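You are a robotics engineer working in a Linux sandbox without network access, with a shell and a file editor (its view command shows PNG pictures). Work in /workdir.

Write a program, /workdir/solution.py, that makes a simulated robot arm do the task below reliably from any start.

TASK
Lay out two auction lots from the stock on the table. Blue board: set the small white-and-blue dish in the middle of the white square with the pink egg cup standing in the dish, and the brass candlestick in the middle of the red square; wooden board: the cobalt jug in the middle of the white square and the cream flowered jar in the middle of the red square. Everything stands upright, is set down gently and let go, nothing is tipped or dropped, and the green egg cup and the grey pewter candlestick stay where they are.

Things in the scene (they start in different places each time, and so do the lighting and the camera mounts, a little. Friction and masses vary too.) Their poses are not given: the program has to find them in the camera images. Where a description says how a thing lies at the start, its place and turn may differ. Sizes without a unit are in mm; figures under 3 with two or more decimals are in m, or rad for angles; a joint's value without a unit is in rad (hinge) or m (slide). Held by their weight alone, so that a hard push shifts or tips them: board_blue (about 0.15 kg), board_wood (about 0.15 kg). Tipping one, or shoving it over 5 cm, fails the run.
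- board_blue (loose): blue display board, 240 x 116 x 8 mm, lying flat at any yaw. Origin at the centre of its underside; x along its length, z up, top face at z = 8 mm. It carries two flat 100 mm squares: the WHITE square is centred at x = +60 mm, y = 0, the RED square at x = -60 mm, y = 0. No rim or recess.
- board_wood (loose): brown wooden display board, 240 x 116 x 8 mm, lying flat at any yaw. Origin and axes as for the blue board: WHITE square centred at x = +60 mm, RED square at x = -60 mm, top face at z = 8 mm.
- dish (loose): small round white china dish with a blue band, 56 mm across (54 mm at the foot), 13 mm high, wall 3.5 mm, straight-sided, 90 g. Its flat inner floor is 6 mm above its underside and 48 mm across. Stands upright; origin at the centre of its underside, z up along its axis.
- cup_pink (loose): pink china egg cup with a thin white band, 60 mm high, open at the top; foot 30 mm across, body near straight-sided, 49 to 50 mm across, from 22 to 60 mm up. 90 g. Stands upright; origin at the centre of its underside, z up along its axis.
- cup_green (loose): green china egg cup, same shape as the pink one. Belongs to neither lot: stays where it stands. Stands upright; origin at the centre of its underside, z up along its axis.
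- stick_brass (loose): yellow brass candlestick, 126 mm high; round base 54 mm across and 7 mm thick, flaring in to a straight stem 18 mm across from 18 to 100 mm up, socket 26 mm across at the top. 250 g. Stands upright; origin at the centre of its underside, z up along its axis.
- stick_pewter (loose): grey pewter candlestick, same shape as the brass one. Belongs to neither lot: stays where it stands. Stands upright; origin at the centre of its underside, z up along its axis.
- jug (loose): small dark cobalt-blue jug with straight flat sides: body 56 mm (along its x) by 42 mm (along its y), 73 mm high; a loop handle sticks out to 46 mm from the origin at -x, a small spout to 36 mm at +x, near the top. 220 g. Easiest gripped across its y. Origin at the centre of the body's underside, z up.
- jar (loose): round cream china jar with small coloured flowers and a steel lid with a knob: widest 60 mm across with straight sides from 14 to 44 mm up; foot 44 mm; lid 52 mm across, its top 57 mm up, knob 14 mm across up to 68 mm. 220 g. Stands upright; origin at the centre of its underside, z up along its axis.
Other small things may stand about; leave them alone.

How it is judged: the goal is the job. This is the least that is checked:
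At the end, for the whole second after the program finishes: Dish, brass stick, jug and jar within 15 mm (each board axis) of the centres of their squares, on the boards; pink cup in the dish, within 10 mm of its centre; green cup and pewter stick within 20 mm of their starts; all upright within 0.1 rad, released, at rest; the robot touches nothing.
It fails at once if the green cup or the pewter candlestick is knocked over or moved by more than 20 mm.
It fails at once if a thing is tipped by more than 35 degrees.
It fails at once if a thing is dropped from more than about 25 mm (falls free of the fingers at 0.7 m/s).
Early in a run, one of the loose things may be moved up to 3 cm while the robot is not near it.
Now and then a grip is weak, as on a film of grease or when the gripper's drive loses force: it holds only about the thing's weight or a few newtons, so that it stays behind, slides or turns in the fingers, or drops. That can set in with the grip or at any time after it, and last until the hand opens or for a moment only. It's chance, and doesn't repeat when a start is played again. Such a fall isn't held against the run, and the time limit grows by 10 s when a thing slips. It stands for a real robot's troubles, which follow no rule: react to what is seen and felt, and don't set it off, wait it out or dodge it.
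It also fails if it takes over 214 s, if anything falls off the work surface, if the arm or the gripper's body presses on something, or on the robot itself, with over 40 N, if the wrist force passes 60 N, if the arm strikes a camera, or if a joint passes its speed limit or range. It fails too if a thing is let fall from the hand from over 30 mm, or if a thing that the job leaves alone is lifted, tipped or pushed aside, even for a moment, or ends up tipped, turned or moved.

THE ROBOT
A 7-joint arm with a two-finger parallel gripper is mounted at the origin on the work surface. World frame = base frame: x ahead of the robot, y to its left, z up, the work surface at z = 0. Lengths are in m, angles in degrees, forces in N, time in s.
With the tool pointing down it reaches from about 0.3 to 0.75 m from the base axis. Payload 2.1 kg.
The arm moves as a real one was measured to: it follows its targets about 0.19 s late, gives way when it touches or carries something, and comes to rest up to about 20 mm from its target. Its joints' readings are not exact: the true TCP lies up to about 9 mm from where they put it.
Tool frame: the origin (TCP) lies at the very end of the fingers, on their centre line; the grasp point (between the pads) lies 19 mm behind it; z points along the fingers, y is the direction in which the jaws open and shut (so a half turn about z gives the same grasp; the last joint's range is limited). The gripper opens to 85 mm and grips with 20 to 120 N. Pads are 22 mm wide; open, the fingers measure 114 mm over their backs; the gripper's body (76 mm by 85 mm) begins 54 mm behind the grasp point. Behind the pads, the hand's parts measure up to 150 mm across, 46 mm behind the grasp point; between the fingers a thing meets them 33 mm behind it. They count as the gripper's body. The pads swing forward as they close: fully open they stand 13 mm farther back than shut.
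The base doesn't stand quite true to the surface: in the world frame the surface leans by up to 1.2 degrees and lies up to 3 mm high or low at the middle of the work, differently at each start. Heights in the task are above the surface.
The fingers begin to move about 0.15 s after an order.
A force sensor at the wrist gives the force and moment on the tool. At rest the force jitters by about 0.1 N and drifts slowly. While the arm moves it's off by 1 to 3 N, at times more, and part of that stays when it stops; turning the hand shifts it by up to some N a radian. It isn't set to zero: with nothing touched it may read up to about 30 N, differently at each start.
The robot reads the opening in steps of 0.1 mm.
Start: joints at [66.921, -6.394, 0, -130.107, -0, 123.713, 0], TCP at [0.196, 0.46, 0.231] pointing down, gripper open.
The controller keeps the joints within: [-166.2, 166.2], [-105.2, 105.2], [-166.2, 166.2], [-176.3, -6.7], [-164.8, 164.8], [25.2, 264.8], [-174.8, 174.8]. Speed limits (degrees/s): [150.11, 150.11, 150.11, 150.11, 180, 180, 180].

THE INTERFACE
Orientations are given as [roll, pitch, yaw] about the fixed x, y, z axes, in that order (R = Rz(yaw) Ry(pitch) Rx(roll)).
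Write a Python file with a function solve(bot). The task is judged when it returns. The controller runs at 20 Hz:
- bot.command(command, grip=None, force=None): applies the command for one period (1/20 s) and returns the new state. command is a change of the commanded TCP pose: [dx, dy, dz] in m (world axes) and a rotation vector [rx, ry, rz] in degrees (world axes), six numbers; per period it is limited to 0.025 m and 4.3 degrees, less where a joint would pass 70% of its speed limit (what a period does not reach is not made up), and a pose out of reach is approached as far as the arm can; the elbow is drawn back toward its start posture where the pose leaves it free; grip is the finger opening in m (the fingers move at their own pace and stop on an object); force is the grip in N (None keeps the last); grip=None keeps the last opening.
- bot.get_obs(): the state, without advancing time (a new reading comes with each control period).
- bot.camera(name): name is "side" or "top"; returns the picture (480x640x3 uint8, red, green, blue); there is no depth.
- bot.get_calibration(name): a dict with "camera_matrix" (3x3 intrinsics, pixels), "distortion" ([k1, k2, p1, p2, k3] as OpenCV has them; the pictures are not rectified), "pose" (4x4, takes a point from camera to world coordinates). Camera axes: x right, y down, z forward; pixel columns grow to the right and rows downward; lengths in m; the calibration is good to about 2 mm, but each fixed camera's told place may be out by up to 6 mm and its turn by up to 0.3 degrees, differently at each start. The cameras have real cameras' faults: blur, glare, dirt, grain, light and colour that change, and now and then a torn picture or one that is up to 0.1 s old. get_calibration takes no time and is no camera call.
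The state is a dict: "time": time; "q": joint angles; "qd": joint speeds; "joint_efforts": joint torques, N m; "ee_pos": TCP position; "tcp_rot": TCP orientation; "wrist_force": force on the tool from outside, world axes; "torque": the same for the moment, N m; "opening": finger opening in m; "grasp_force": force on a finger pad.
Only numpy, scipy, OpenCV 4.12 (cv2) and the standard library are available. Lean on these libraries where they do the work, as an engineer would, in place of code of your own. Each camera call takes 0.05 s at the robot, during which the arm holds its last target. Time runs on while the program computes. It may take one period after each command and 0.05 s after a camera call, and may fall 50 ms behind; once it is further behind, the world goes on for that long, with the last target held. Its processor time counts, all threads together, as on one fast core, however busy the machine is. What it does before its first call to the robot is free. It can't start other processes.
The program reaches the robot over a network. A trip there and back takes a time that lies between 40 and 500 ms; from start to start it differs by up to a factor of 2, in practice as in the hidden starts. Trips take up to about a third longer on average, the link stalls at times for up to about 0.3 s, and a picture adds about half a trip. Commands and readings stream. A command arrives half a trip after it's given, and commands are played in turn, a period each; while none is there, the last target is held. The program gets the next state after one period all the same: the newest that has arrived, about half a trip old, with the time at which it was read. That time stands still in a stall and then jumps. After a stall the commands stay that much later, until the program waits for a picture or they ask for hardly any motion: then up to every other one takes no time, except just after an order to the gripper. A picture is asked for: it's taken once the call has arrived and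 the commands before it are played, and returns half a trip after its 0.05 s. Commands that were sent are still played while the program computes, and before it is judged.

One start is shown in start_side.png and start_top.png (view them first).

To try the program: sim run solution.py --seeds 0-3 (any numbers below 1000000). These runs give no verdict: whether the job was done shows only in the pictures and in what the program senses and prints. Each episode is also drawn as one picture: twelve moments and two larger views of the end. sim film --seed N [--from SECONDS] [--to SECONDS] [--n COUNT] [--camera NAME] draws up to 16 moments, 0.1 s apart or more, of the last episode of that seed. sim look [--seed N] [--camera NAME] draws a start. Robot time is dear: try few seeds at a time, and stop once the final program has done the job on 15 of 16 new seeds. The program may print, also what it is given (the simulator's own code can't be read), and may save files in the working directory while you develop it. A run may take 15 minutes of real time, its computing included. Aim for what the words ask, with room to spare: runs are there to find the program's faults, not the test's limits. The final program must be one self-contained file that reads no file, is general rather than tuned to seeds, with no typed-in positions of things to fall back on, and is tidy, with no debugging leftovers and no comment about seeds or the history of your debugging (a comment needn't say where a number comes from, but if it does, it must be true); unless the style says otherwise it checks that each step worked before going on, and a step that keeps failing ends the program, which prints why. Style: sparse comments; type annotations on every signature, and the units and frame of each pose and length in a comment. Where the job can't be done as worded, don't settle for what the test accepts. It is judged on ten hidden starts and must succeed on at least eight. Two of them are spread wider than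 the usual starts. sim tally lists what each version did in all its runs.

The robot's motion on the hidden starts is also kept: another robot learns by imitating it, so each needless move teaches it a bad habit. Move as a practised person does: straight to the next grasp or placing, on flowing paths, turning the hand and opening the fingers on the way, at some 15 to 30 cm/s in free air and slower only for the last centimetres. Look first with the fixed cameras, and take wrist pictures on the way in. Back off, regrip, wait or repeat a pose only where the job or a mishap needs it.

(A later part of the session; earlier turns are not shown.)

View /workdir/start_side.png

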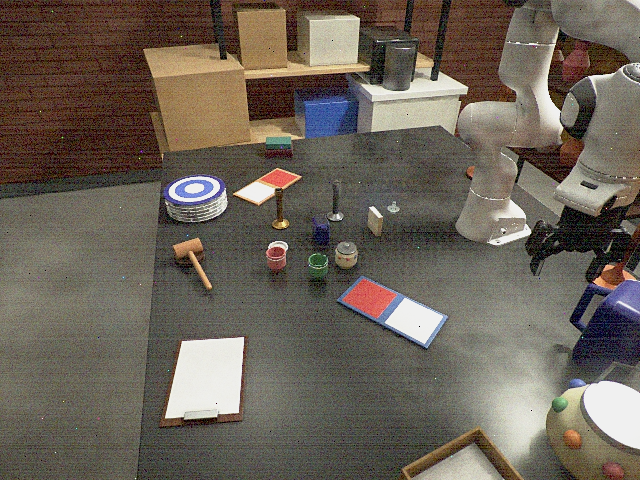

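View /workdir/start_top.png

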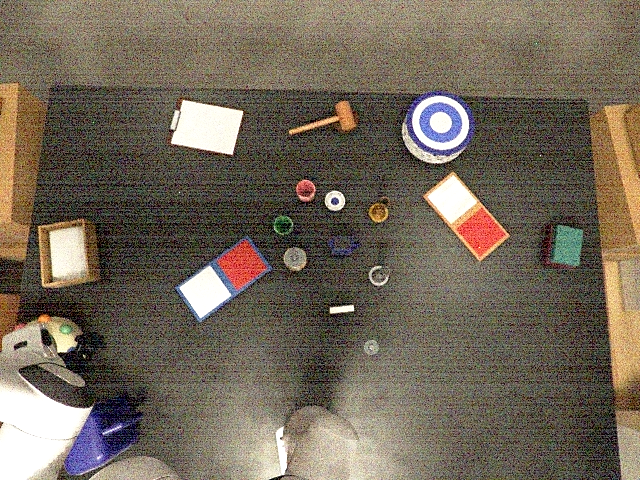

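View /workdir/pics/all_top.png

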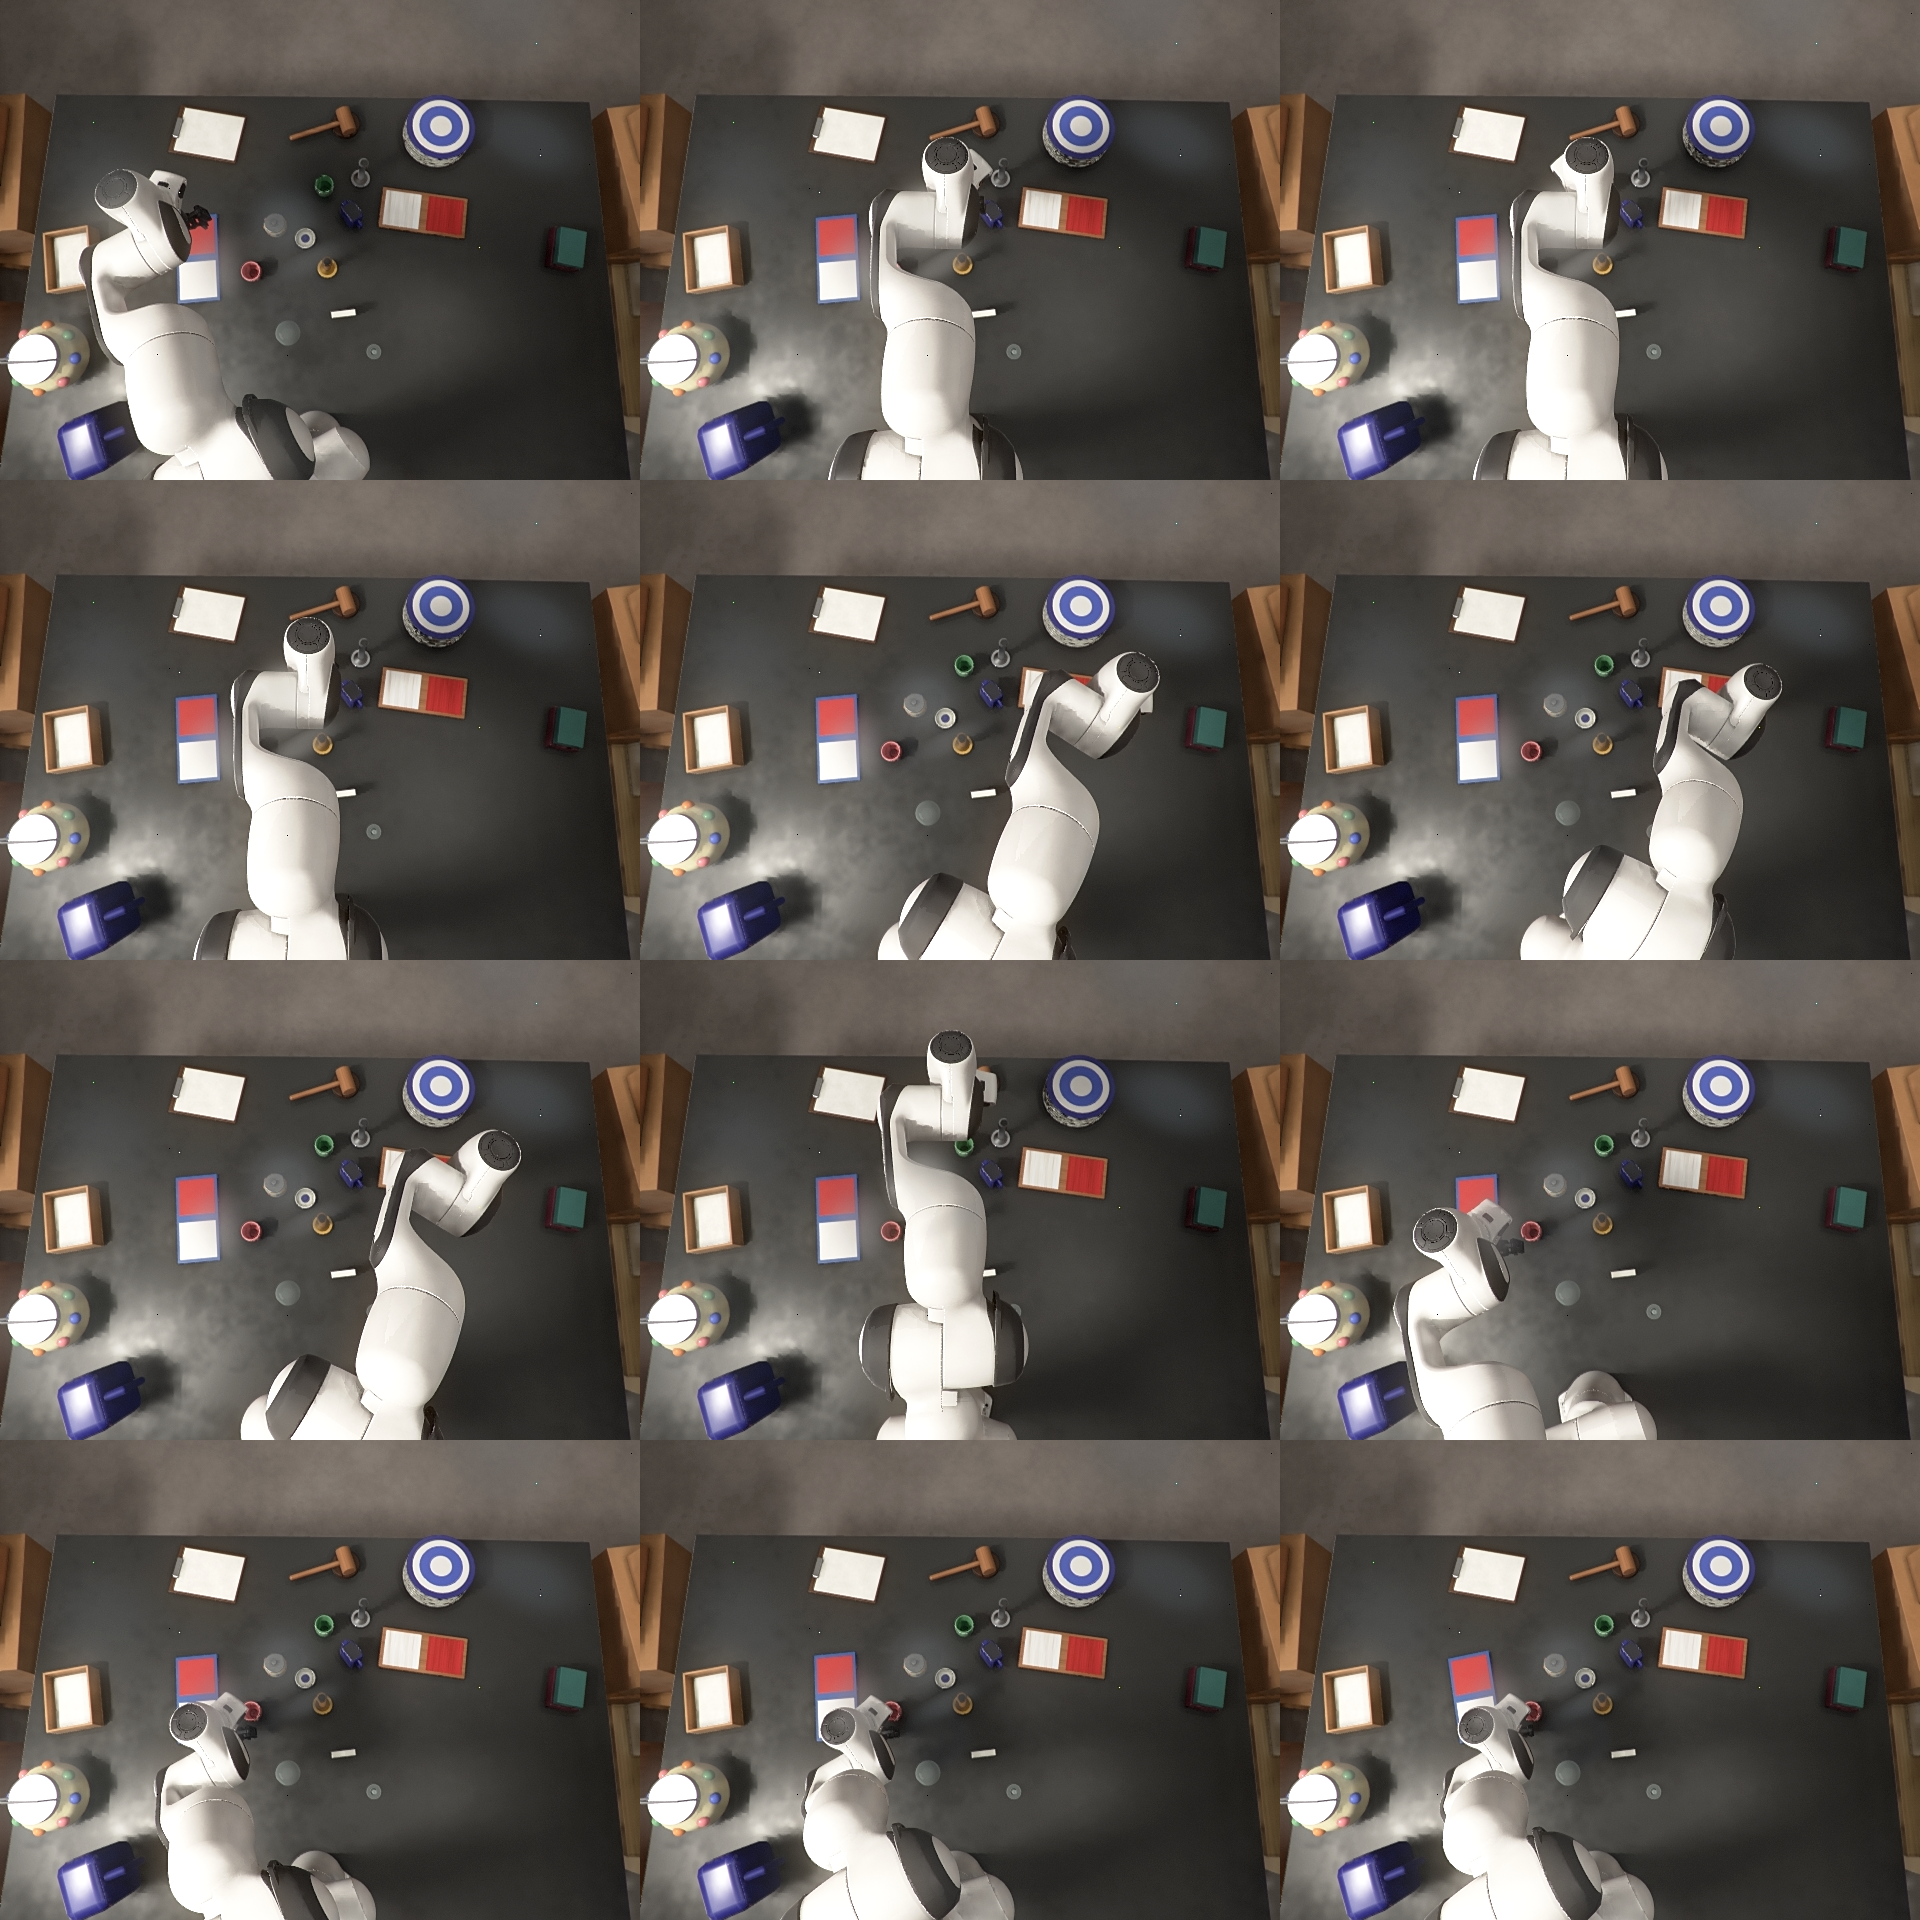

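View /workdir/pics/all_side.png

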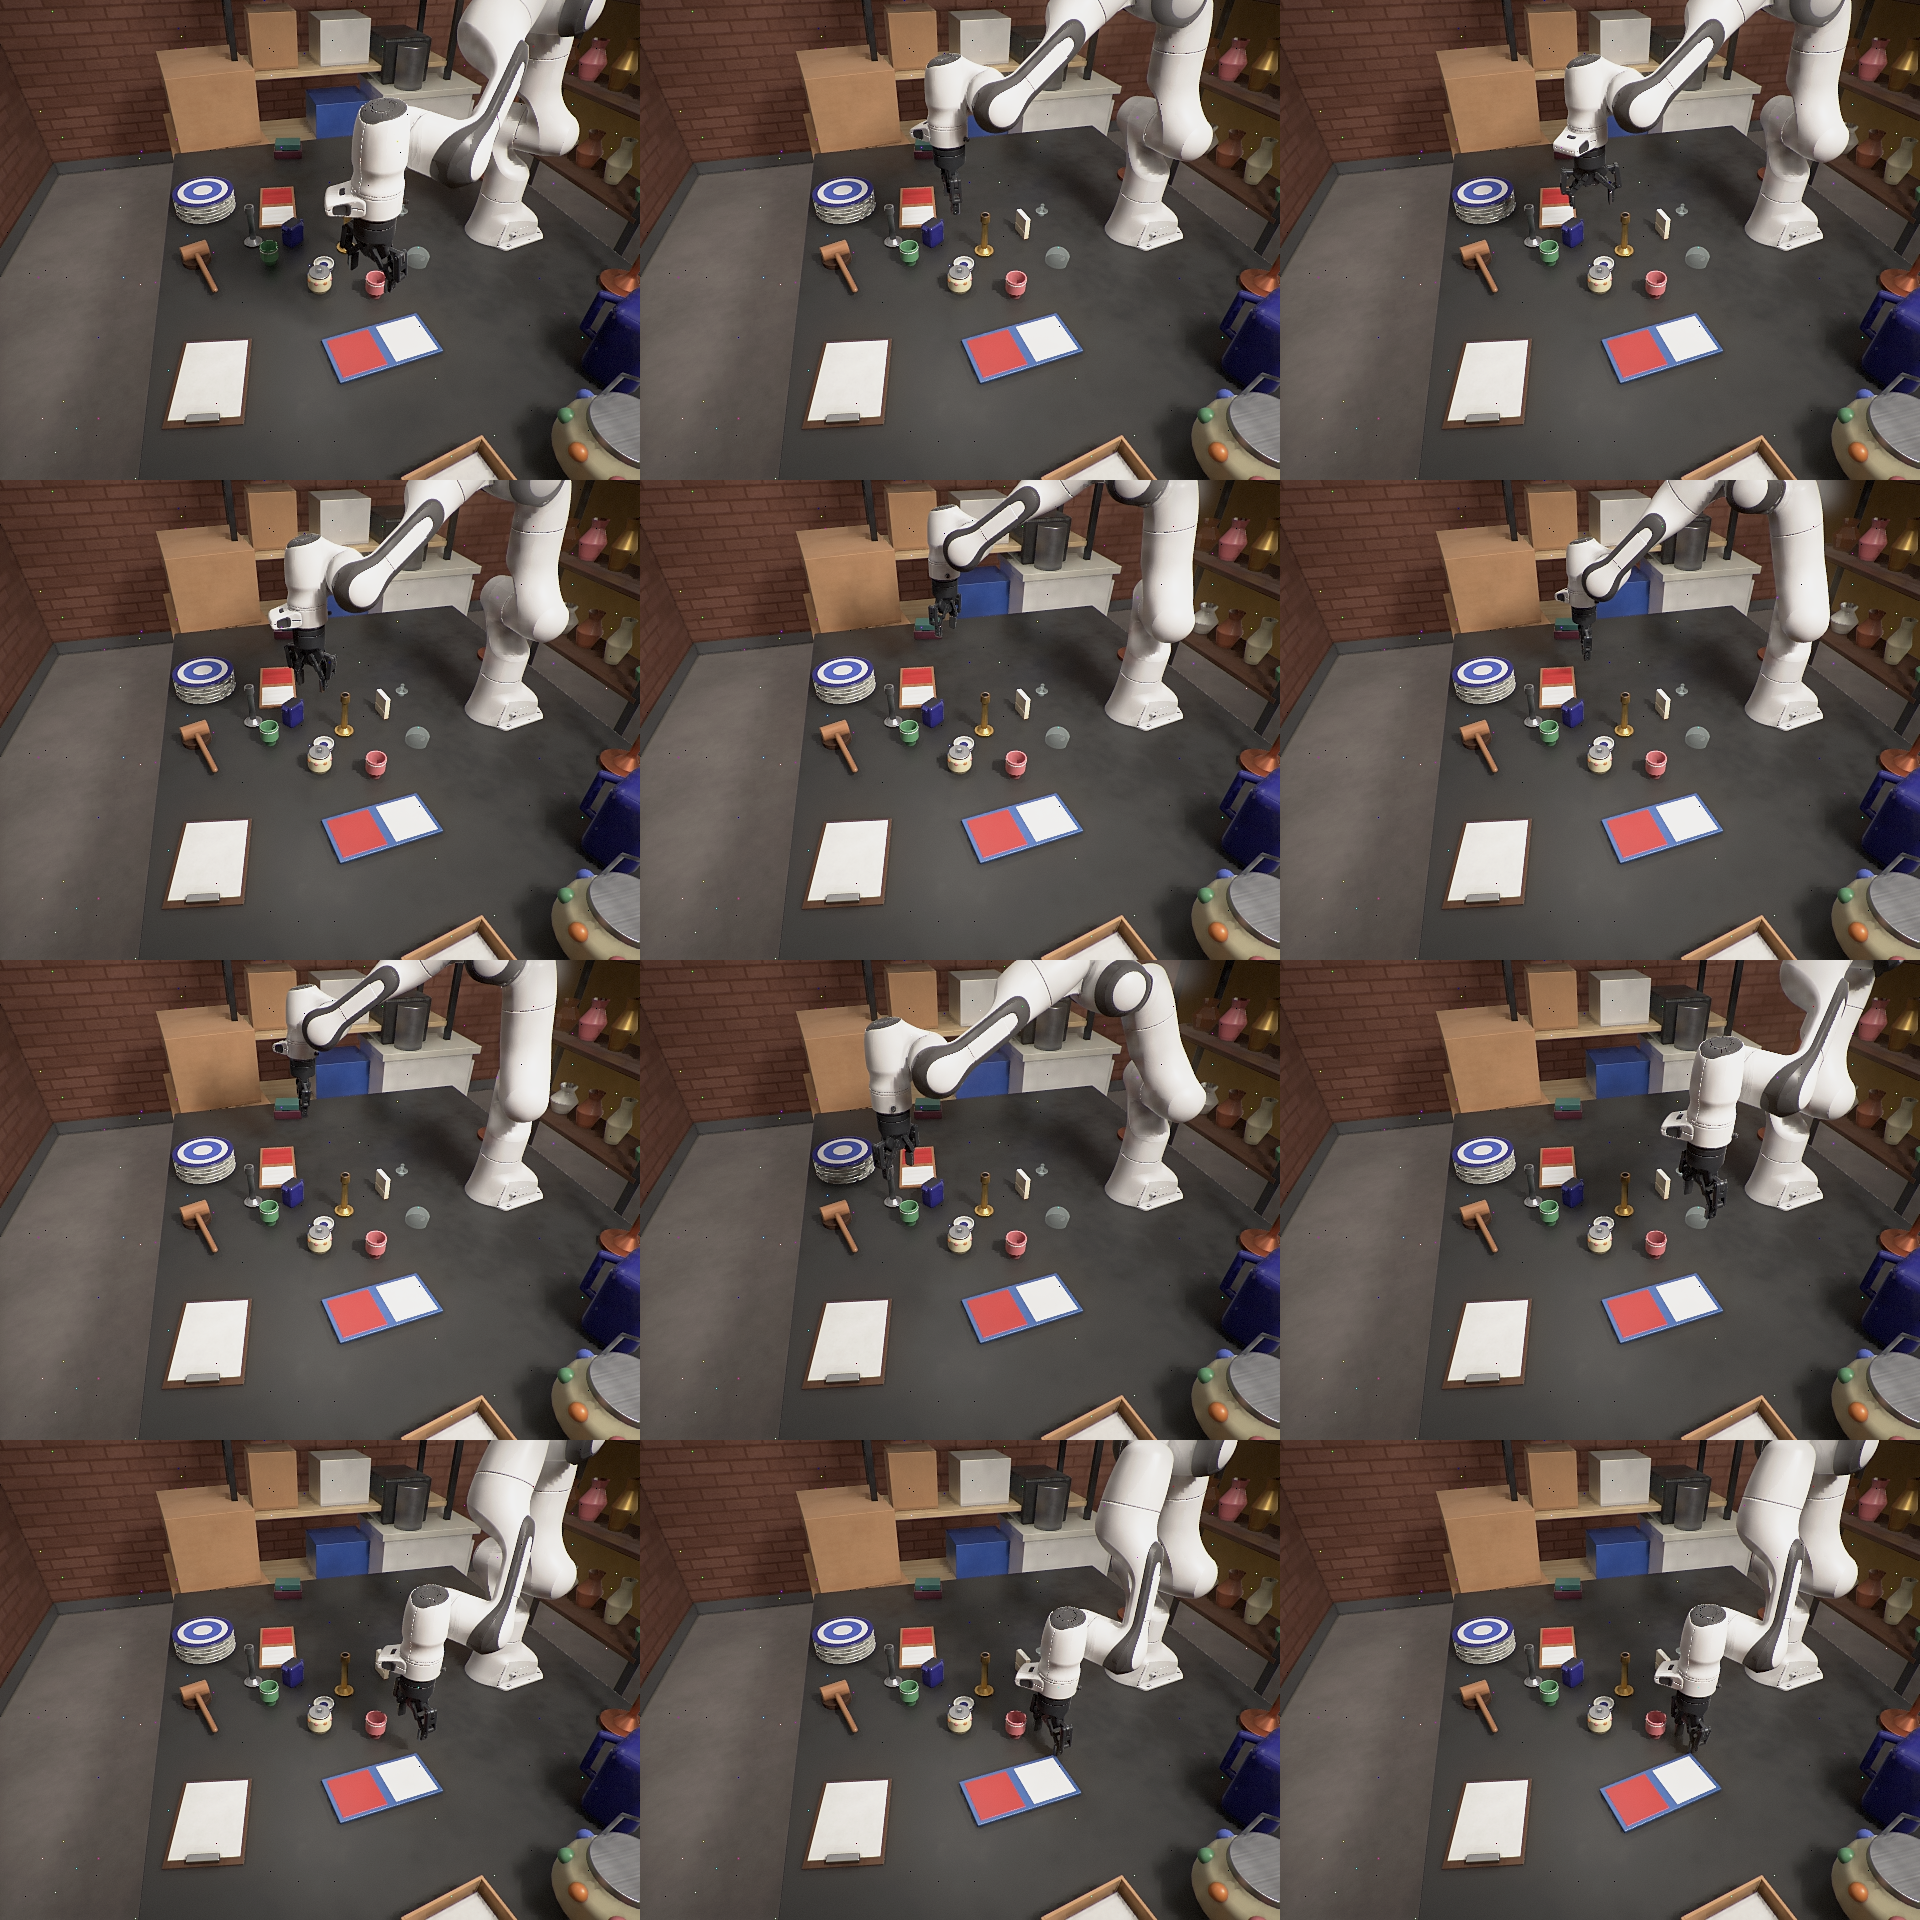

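```bash
cd /workdir; python3 - <<'E'
import pickle,glob,numpy as np,cv2
from scipy.spatial.transform import Rotation as Rot
d=pickle.load(open(sorted(glob.glob('data/mot*'))[-1],'rb'))
def proj(c,P):
    T=np.linalg.inv(c['pose']);return cv2.projectPoints(np.array(P,float).reshape(-1,3),cv2.Rodrigues(T[:3,:3])[0],T[:3,3],c['camera_matrix'],c['distortion'])[0].reshape(-1,2)
out=[];out2=[]
for k,(n,im,o,_) in enumerate(d['P']):
    if k//2 not in (0,1,3,4,5,8): continue
    R=Rot.from_euler('xyz',o['tcp_rot'],degrees=True).as_matrix()
    pts=[o['ee_pos']-R[:,2]*z for z in np.arange(0,.41,.05)]
    u=proj(d['cal'][n],pts)
    im=(255*(im/255)**.7).astype(np.uint8)[...,::-1]
    c=u[4] if n=='side' else u[7]
    s=4.5;W,H=(480,1000) if n=='side' else (480,480)
    M=np.array([[s,0,W/2-s*c[0]],[0,s,H/2-s*c[1]]])
    w=cv2.warpAffine(im,M,(W,H),flags=cv2.INTER_CUBIC)
    for p in u: cv2.circle(w,tuple((M@[*p,1]).astype(int)),2,(0,0,255),-1)
    (out if n=='side' else out2).append(w)
cv2.imwrite('pics/a.png',np.vstack([np.hstack(out[1:5]),np.hstack([out2[i] for i in(0,1,2,4)])]))
E
```

View /workdir/pics/a.png

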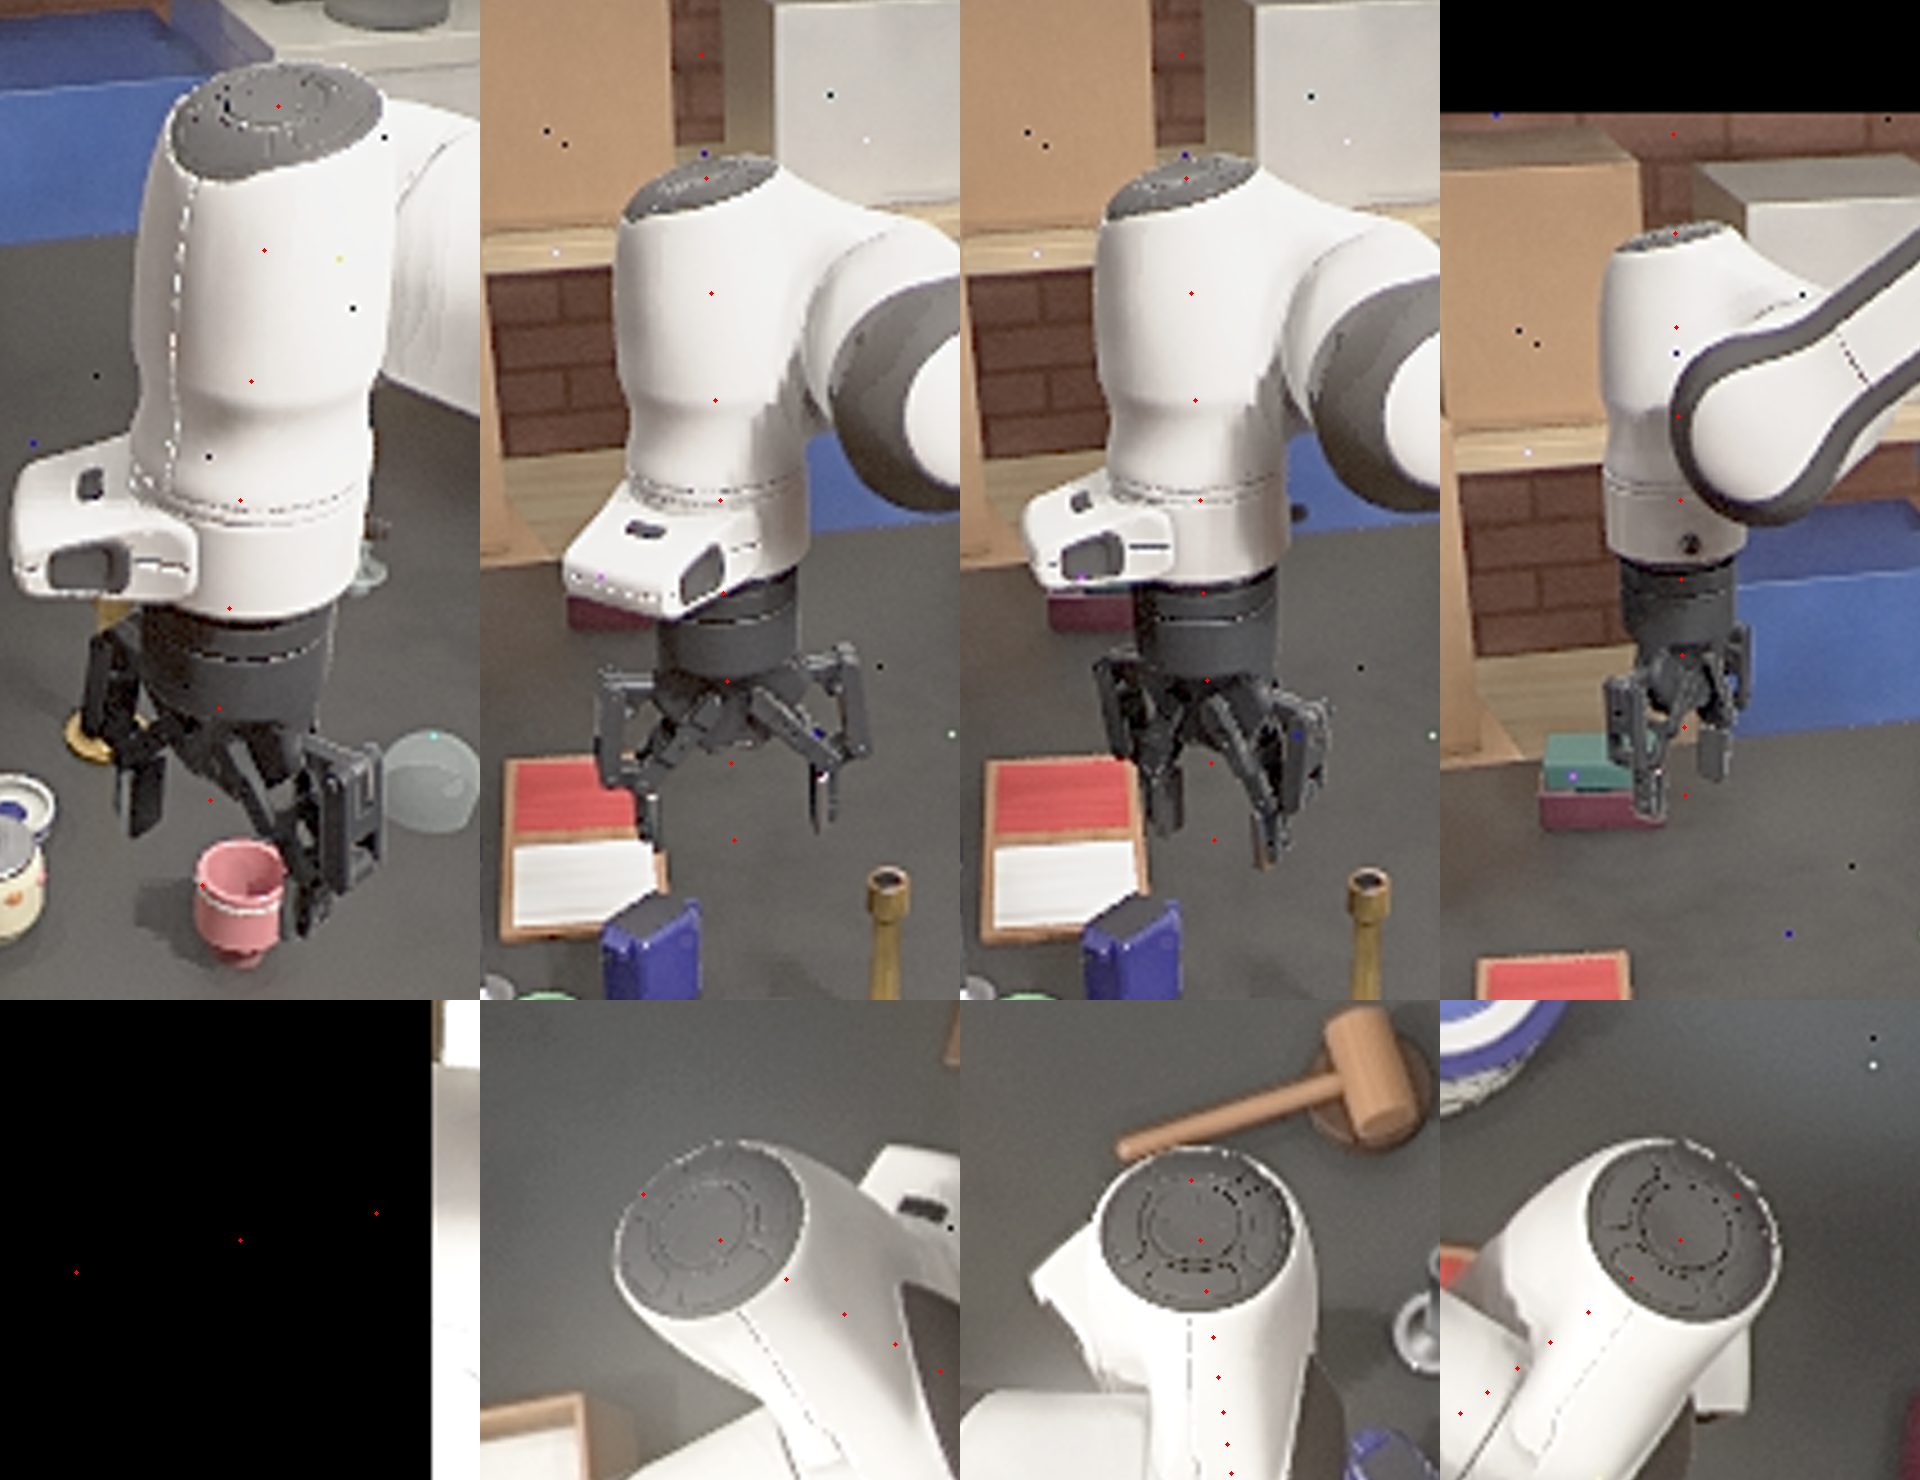

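```bash
cd /workdir; cat > dev/fric.py <<'E'
import pickle,glob,numpy as np,cv2
from scipy.spatial.transform import Rotation as Rot
np.set_printoptions(precision=2,suppress=True,linewidth=200)
d=pickle.load(open(sorted(glob.glob('data/mot*'))[-1],'rb'))
DH=[(0,.333,0),(0,0,-90),(0,.316,90),(.0825,0,90),(-.0825,.384,-90),(0,0,90),(.088,0,90)]
def fk(q):
    T=np.eye(4);F=[]
    for (a,dd,al),t in zip(DH,q):
        ca,sa,c,s=np.cos(np.radians(al)),np.sin(np.radians(al)),np.cos(t),np.sin(t)
        T=T@np.array([[c,-s,0,a],[s*ca,c*ca,-sa,-sa*dd],[s*sa,c*sa,ca,ca*dd],[0,0,0,1]]);F.append(T)
    return F
for c,o in d['L'][::150]:
    T=fk(np.radians(o['q']))[-1];R=Rot.from_euler('xyz',o['tcp_rot'],degrees=True).as_matrix()
    print(T[:3,:3].T@(o['ee_pos']-T[:3,3])*1000,Rot.from_matrix(T[:3,:3].T@R).as_rotvec(degrees=True))
L=d['L'];rows=[]
for i in range(8,len(L)):
    o=L[i][1];c=L[i-7][0];F=fk(np.radians(o['q']));R=Rot.from_euler('xyz',o['tcp_rot'],degrees=True)
    J=np.array([np.r_[np.cross(f[:3,2],o['ee_pos']-f[:3,3]),f[:3,2]] for f in F]).T
    e=np.r_[c[:3]-o['ee_pos'],(Rot.from_euler('xyz',[180,0,c[3]],degrees=True)*R.inv()).as_rotvec()]
    dl=np.degrees(np.linalg.solve(J[:,[0,1,3,4,5,6]],e))
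    rows.append(np.r_[dl,o['qd'][[0,1,3,4,5,6]],o['q'][[0,1,3,4,5,6]],o['q'][2]])
A=np.array(rows)
im=np.full((1500,1800,3),255,np.uint8)
for j in range(6):
    y=125+250*j;s=[80,80,80,40,40,25][j]
    for k in(-1,0,1):cv2.line(im,(0,y+k*s),(1800,y+k*s),(200,200,200))
    t=np.arange(len(A))*2
    cv2.polylines(im,[np.c_[t,y-np.clip(A[:,j]*s,-120,120)].astype(np.int32)],0,(0,0,255))
    cv2.polylines(im,[np.c_[t,y-np.arcsinh(A[:,6+j])*20].astype(np.int32)],0,(255,0,0))
cv2.imwrite('pics/a.png',im)
E
python3 dev/fric.py
```

View /workdir/pics/a.png

```text
[  0.   -0.  280.4] [ 0. -0. -0.]
[  0.   -0.  280.4] [0. 0. 0.]
[  0.   -0.  280.4] [0. 0. 0.]
[ -0.   -0.  280.4] [ 0. -0.  0.]
[ -0.   -0.  280.4] [ 0. -0.  0.]
[ -0.   -0.  280.4] [ 0. -0.  0.]
```

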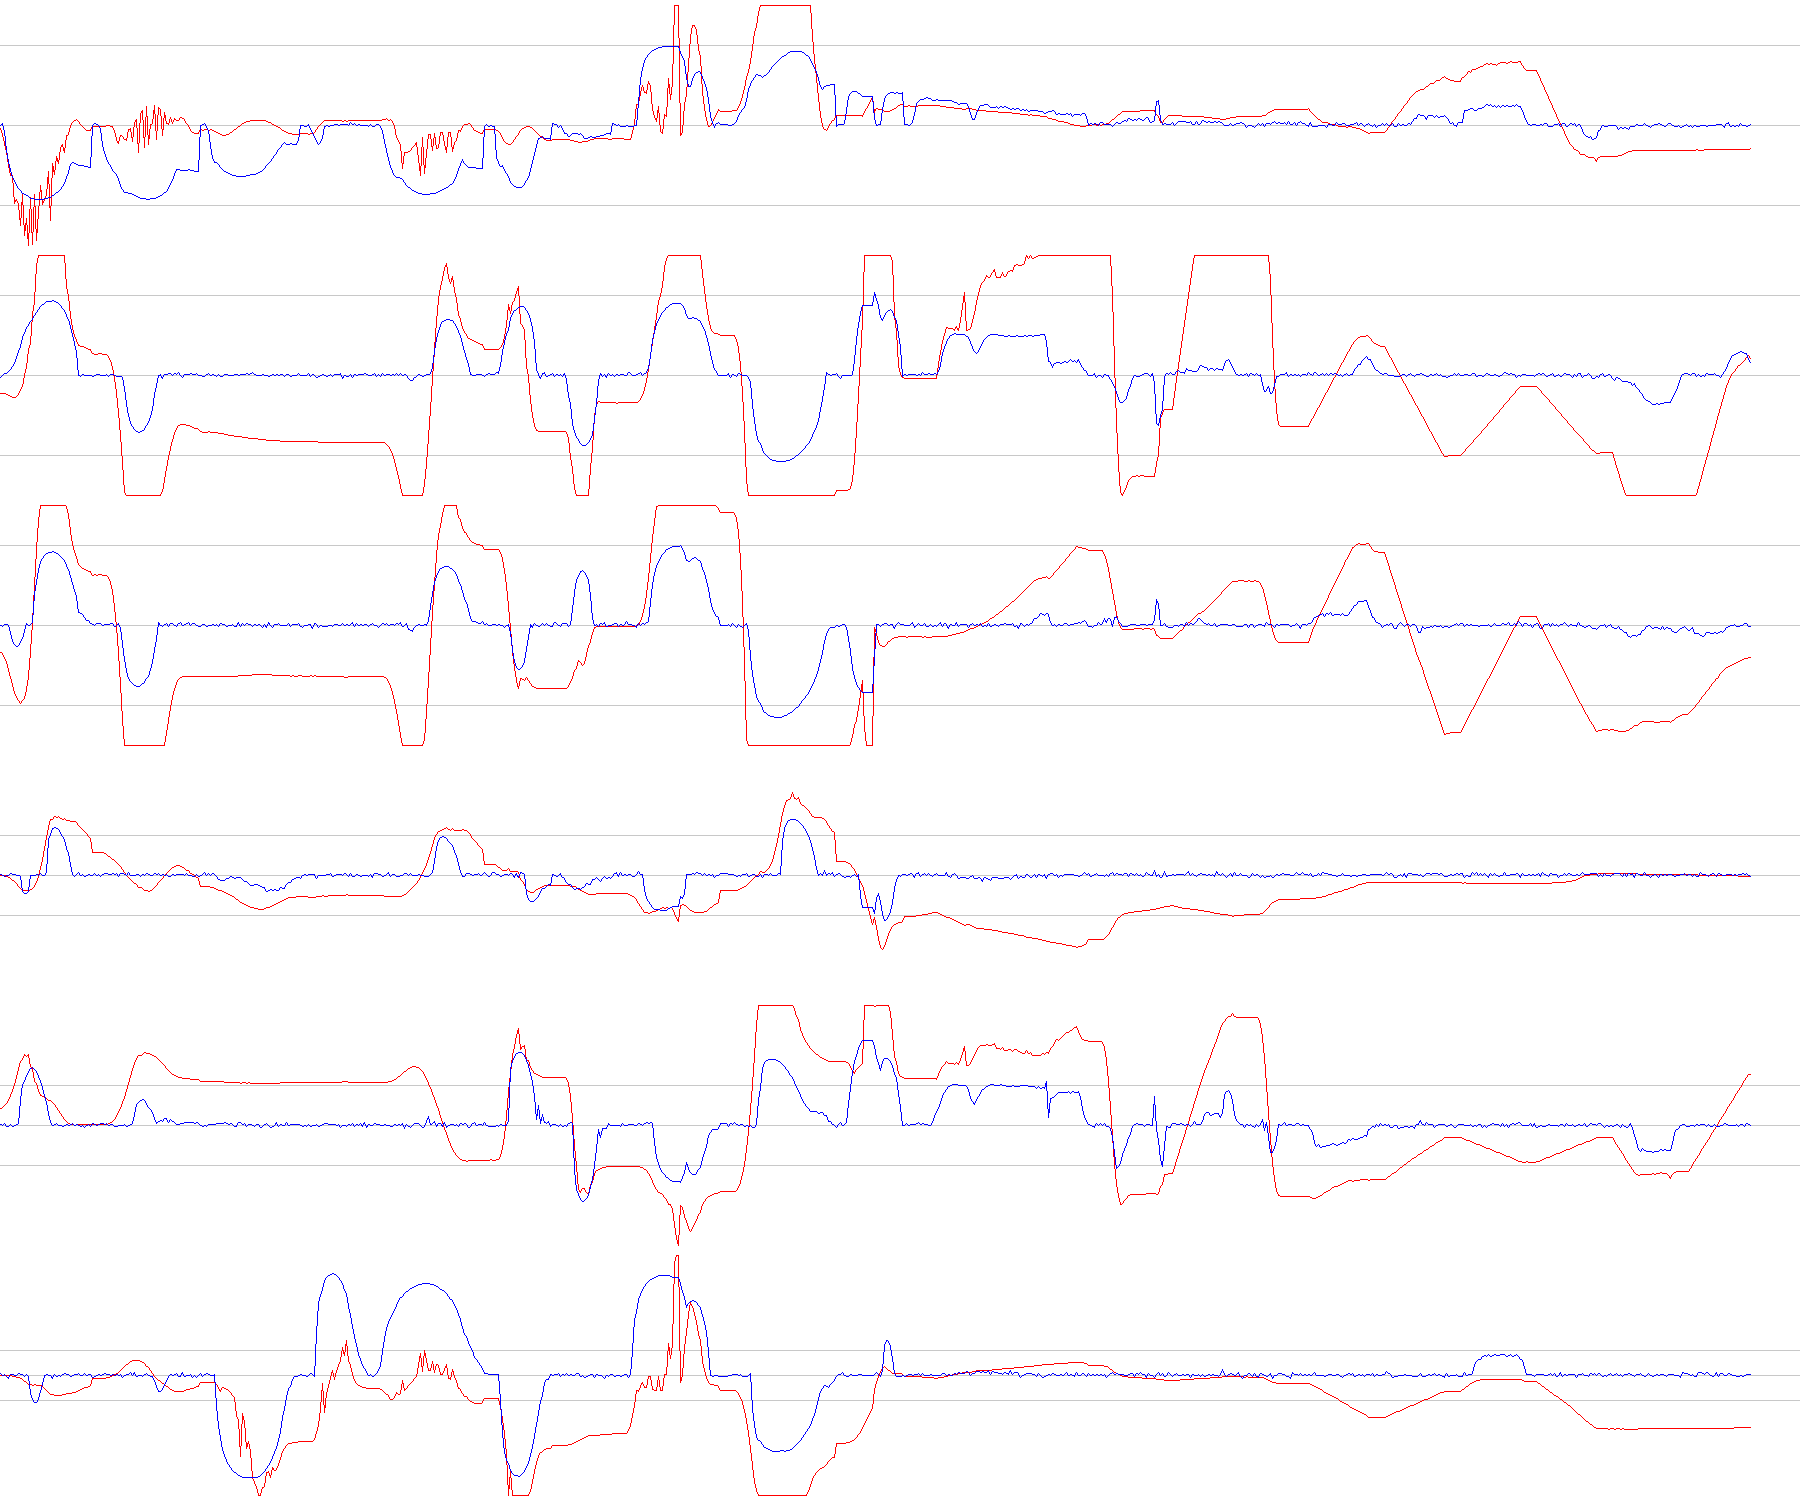

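```bash
cd /workdir; cat > dev/fit.py <<'E'
import pickle,glob,numpy as np,cv2
from scipy.spatial.transform import Rotation as Rot
from scipy.optimize import least_squares
np.set_printoptions(precision=3,suppress=True,linewidth=200)
exec(open('dev/fric.py').read().split('for c,o in')[0])
L=d['L'][:525]
def ik(c,q):
    q=np.radians(q)
    for _ in range(6):
        F=fk(q);p=F[-1][:3,3]+F[-1][:3,2]*.2804
        J=np.array([np.r_[np.cross(f[:3,2],p-f[:3,3]),f[:3,2]] for f in F]).T
        e=np.r_[c[:3]-p,(Rot.from_euler('xyz',[180,0,c[3]],degrees=True)*Rot.from_matrix(F[-1][:3,:3]).inv()).as_rotvec()]
        q[[0,1,3,4,5,6]]+=np.linalg.solve(J[:,[0,1,3,4,5,6]],e)
    return np.degrees(q)
Q=np.array([o['q'] for c,o in L]);t=np.array([o['time'] for c,o in L])
QT=np.array([ik(c,L[min(i+6,len(L)-1)][1]['q']) for i,(c,o) in enumerate(L)])
seg=[0]+[p[3] for p in d['P'][2::2] if p[3]<=430]
def sim(p,j):
    tau,T,dd,b,M=p;r=[]
    for a,e in zip(seg,seg[1:]):
        k=np.arange(e-a);tt=t[a:e]-np.median(t[a:e]-k*.05)
        g=np.arange(-.2,tt[-1]+.01,.01);u=np.interp(g-tau,k*.05,QT[a:e,j]);q=Q[a,j];v=0;out=[]
        for x in u:
            f=x-q-b+abs(M)*v/.01; v=np.sign(f)*max(abs(f)-dd,0)/(T+abs(M)/.01);q+=v*.01;out.append(q)
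        r.append(np.interp(tt,g,out)-Q[a:e,j])
    return np.concatenate(r)
for j in(0,1,3,4,5,6):
    s=least_squares(sim,[.15,.15,.6,0,.002],args=(j,),loss='soft_l1',f_scale=.1,x_scale=[.1,.1,1,1,.01]);print(j+1,s.x,np.median(abs(s.fun)),s.fun.std())
E
python3 dev/fit.py
```

```text
1 [0.1  0.29 0.44 0.38 0.05] 0.1235940813867975 0.6919462201513367
2 [ 0.24  0.28  0.75 -0.76  0.02] 0.1332874473321466 0.7263160765461877
4 [ 0.15  0.39  1.   -0.63  0.06] 0.16631659048462666 0.7223260599878364
5 [ 0.26  0.22  0.82  0.26 -0.  ] 0.00288837278870524 0.12275964970145564
6 [ 0.26  0.11  1.69 -0.06  0.01] 0.036842544714801306 0.5279051287281629
7 [ 0.11  0.23  2.56 -1.96  0.03] 0.22758667151969192 0.7808735566601858
```

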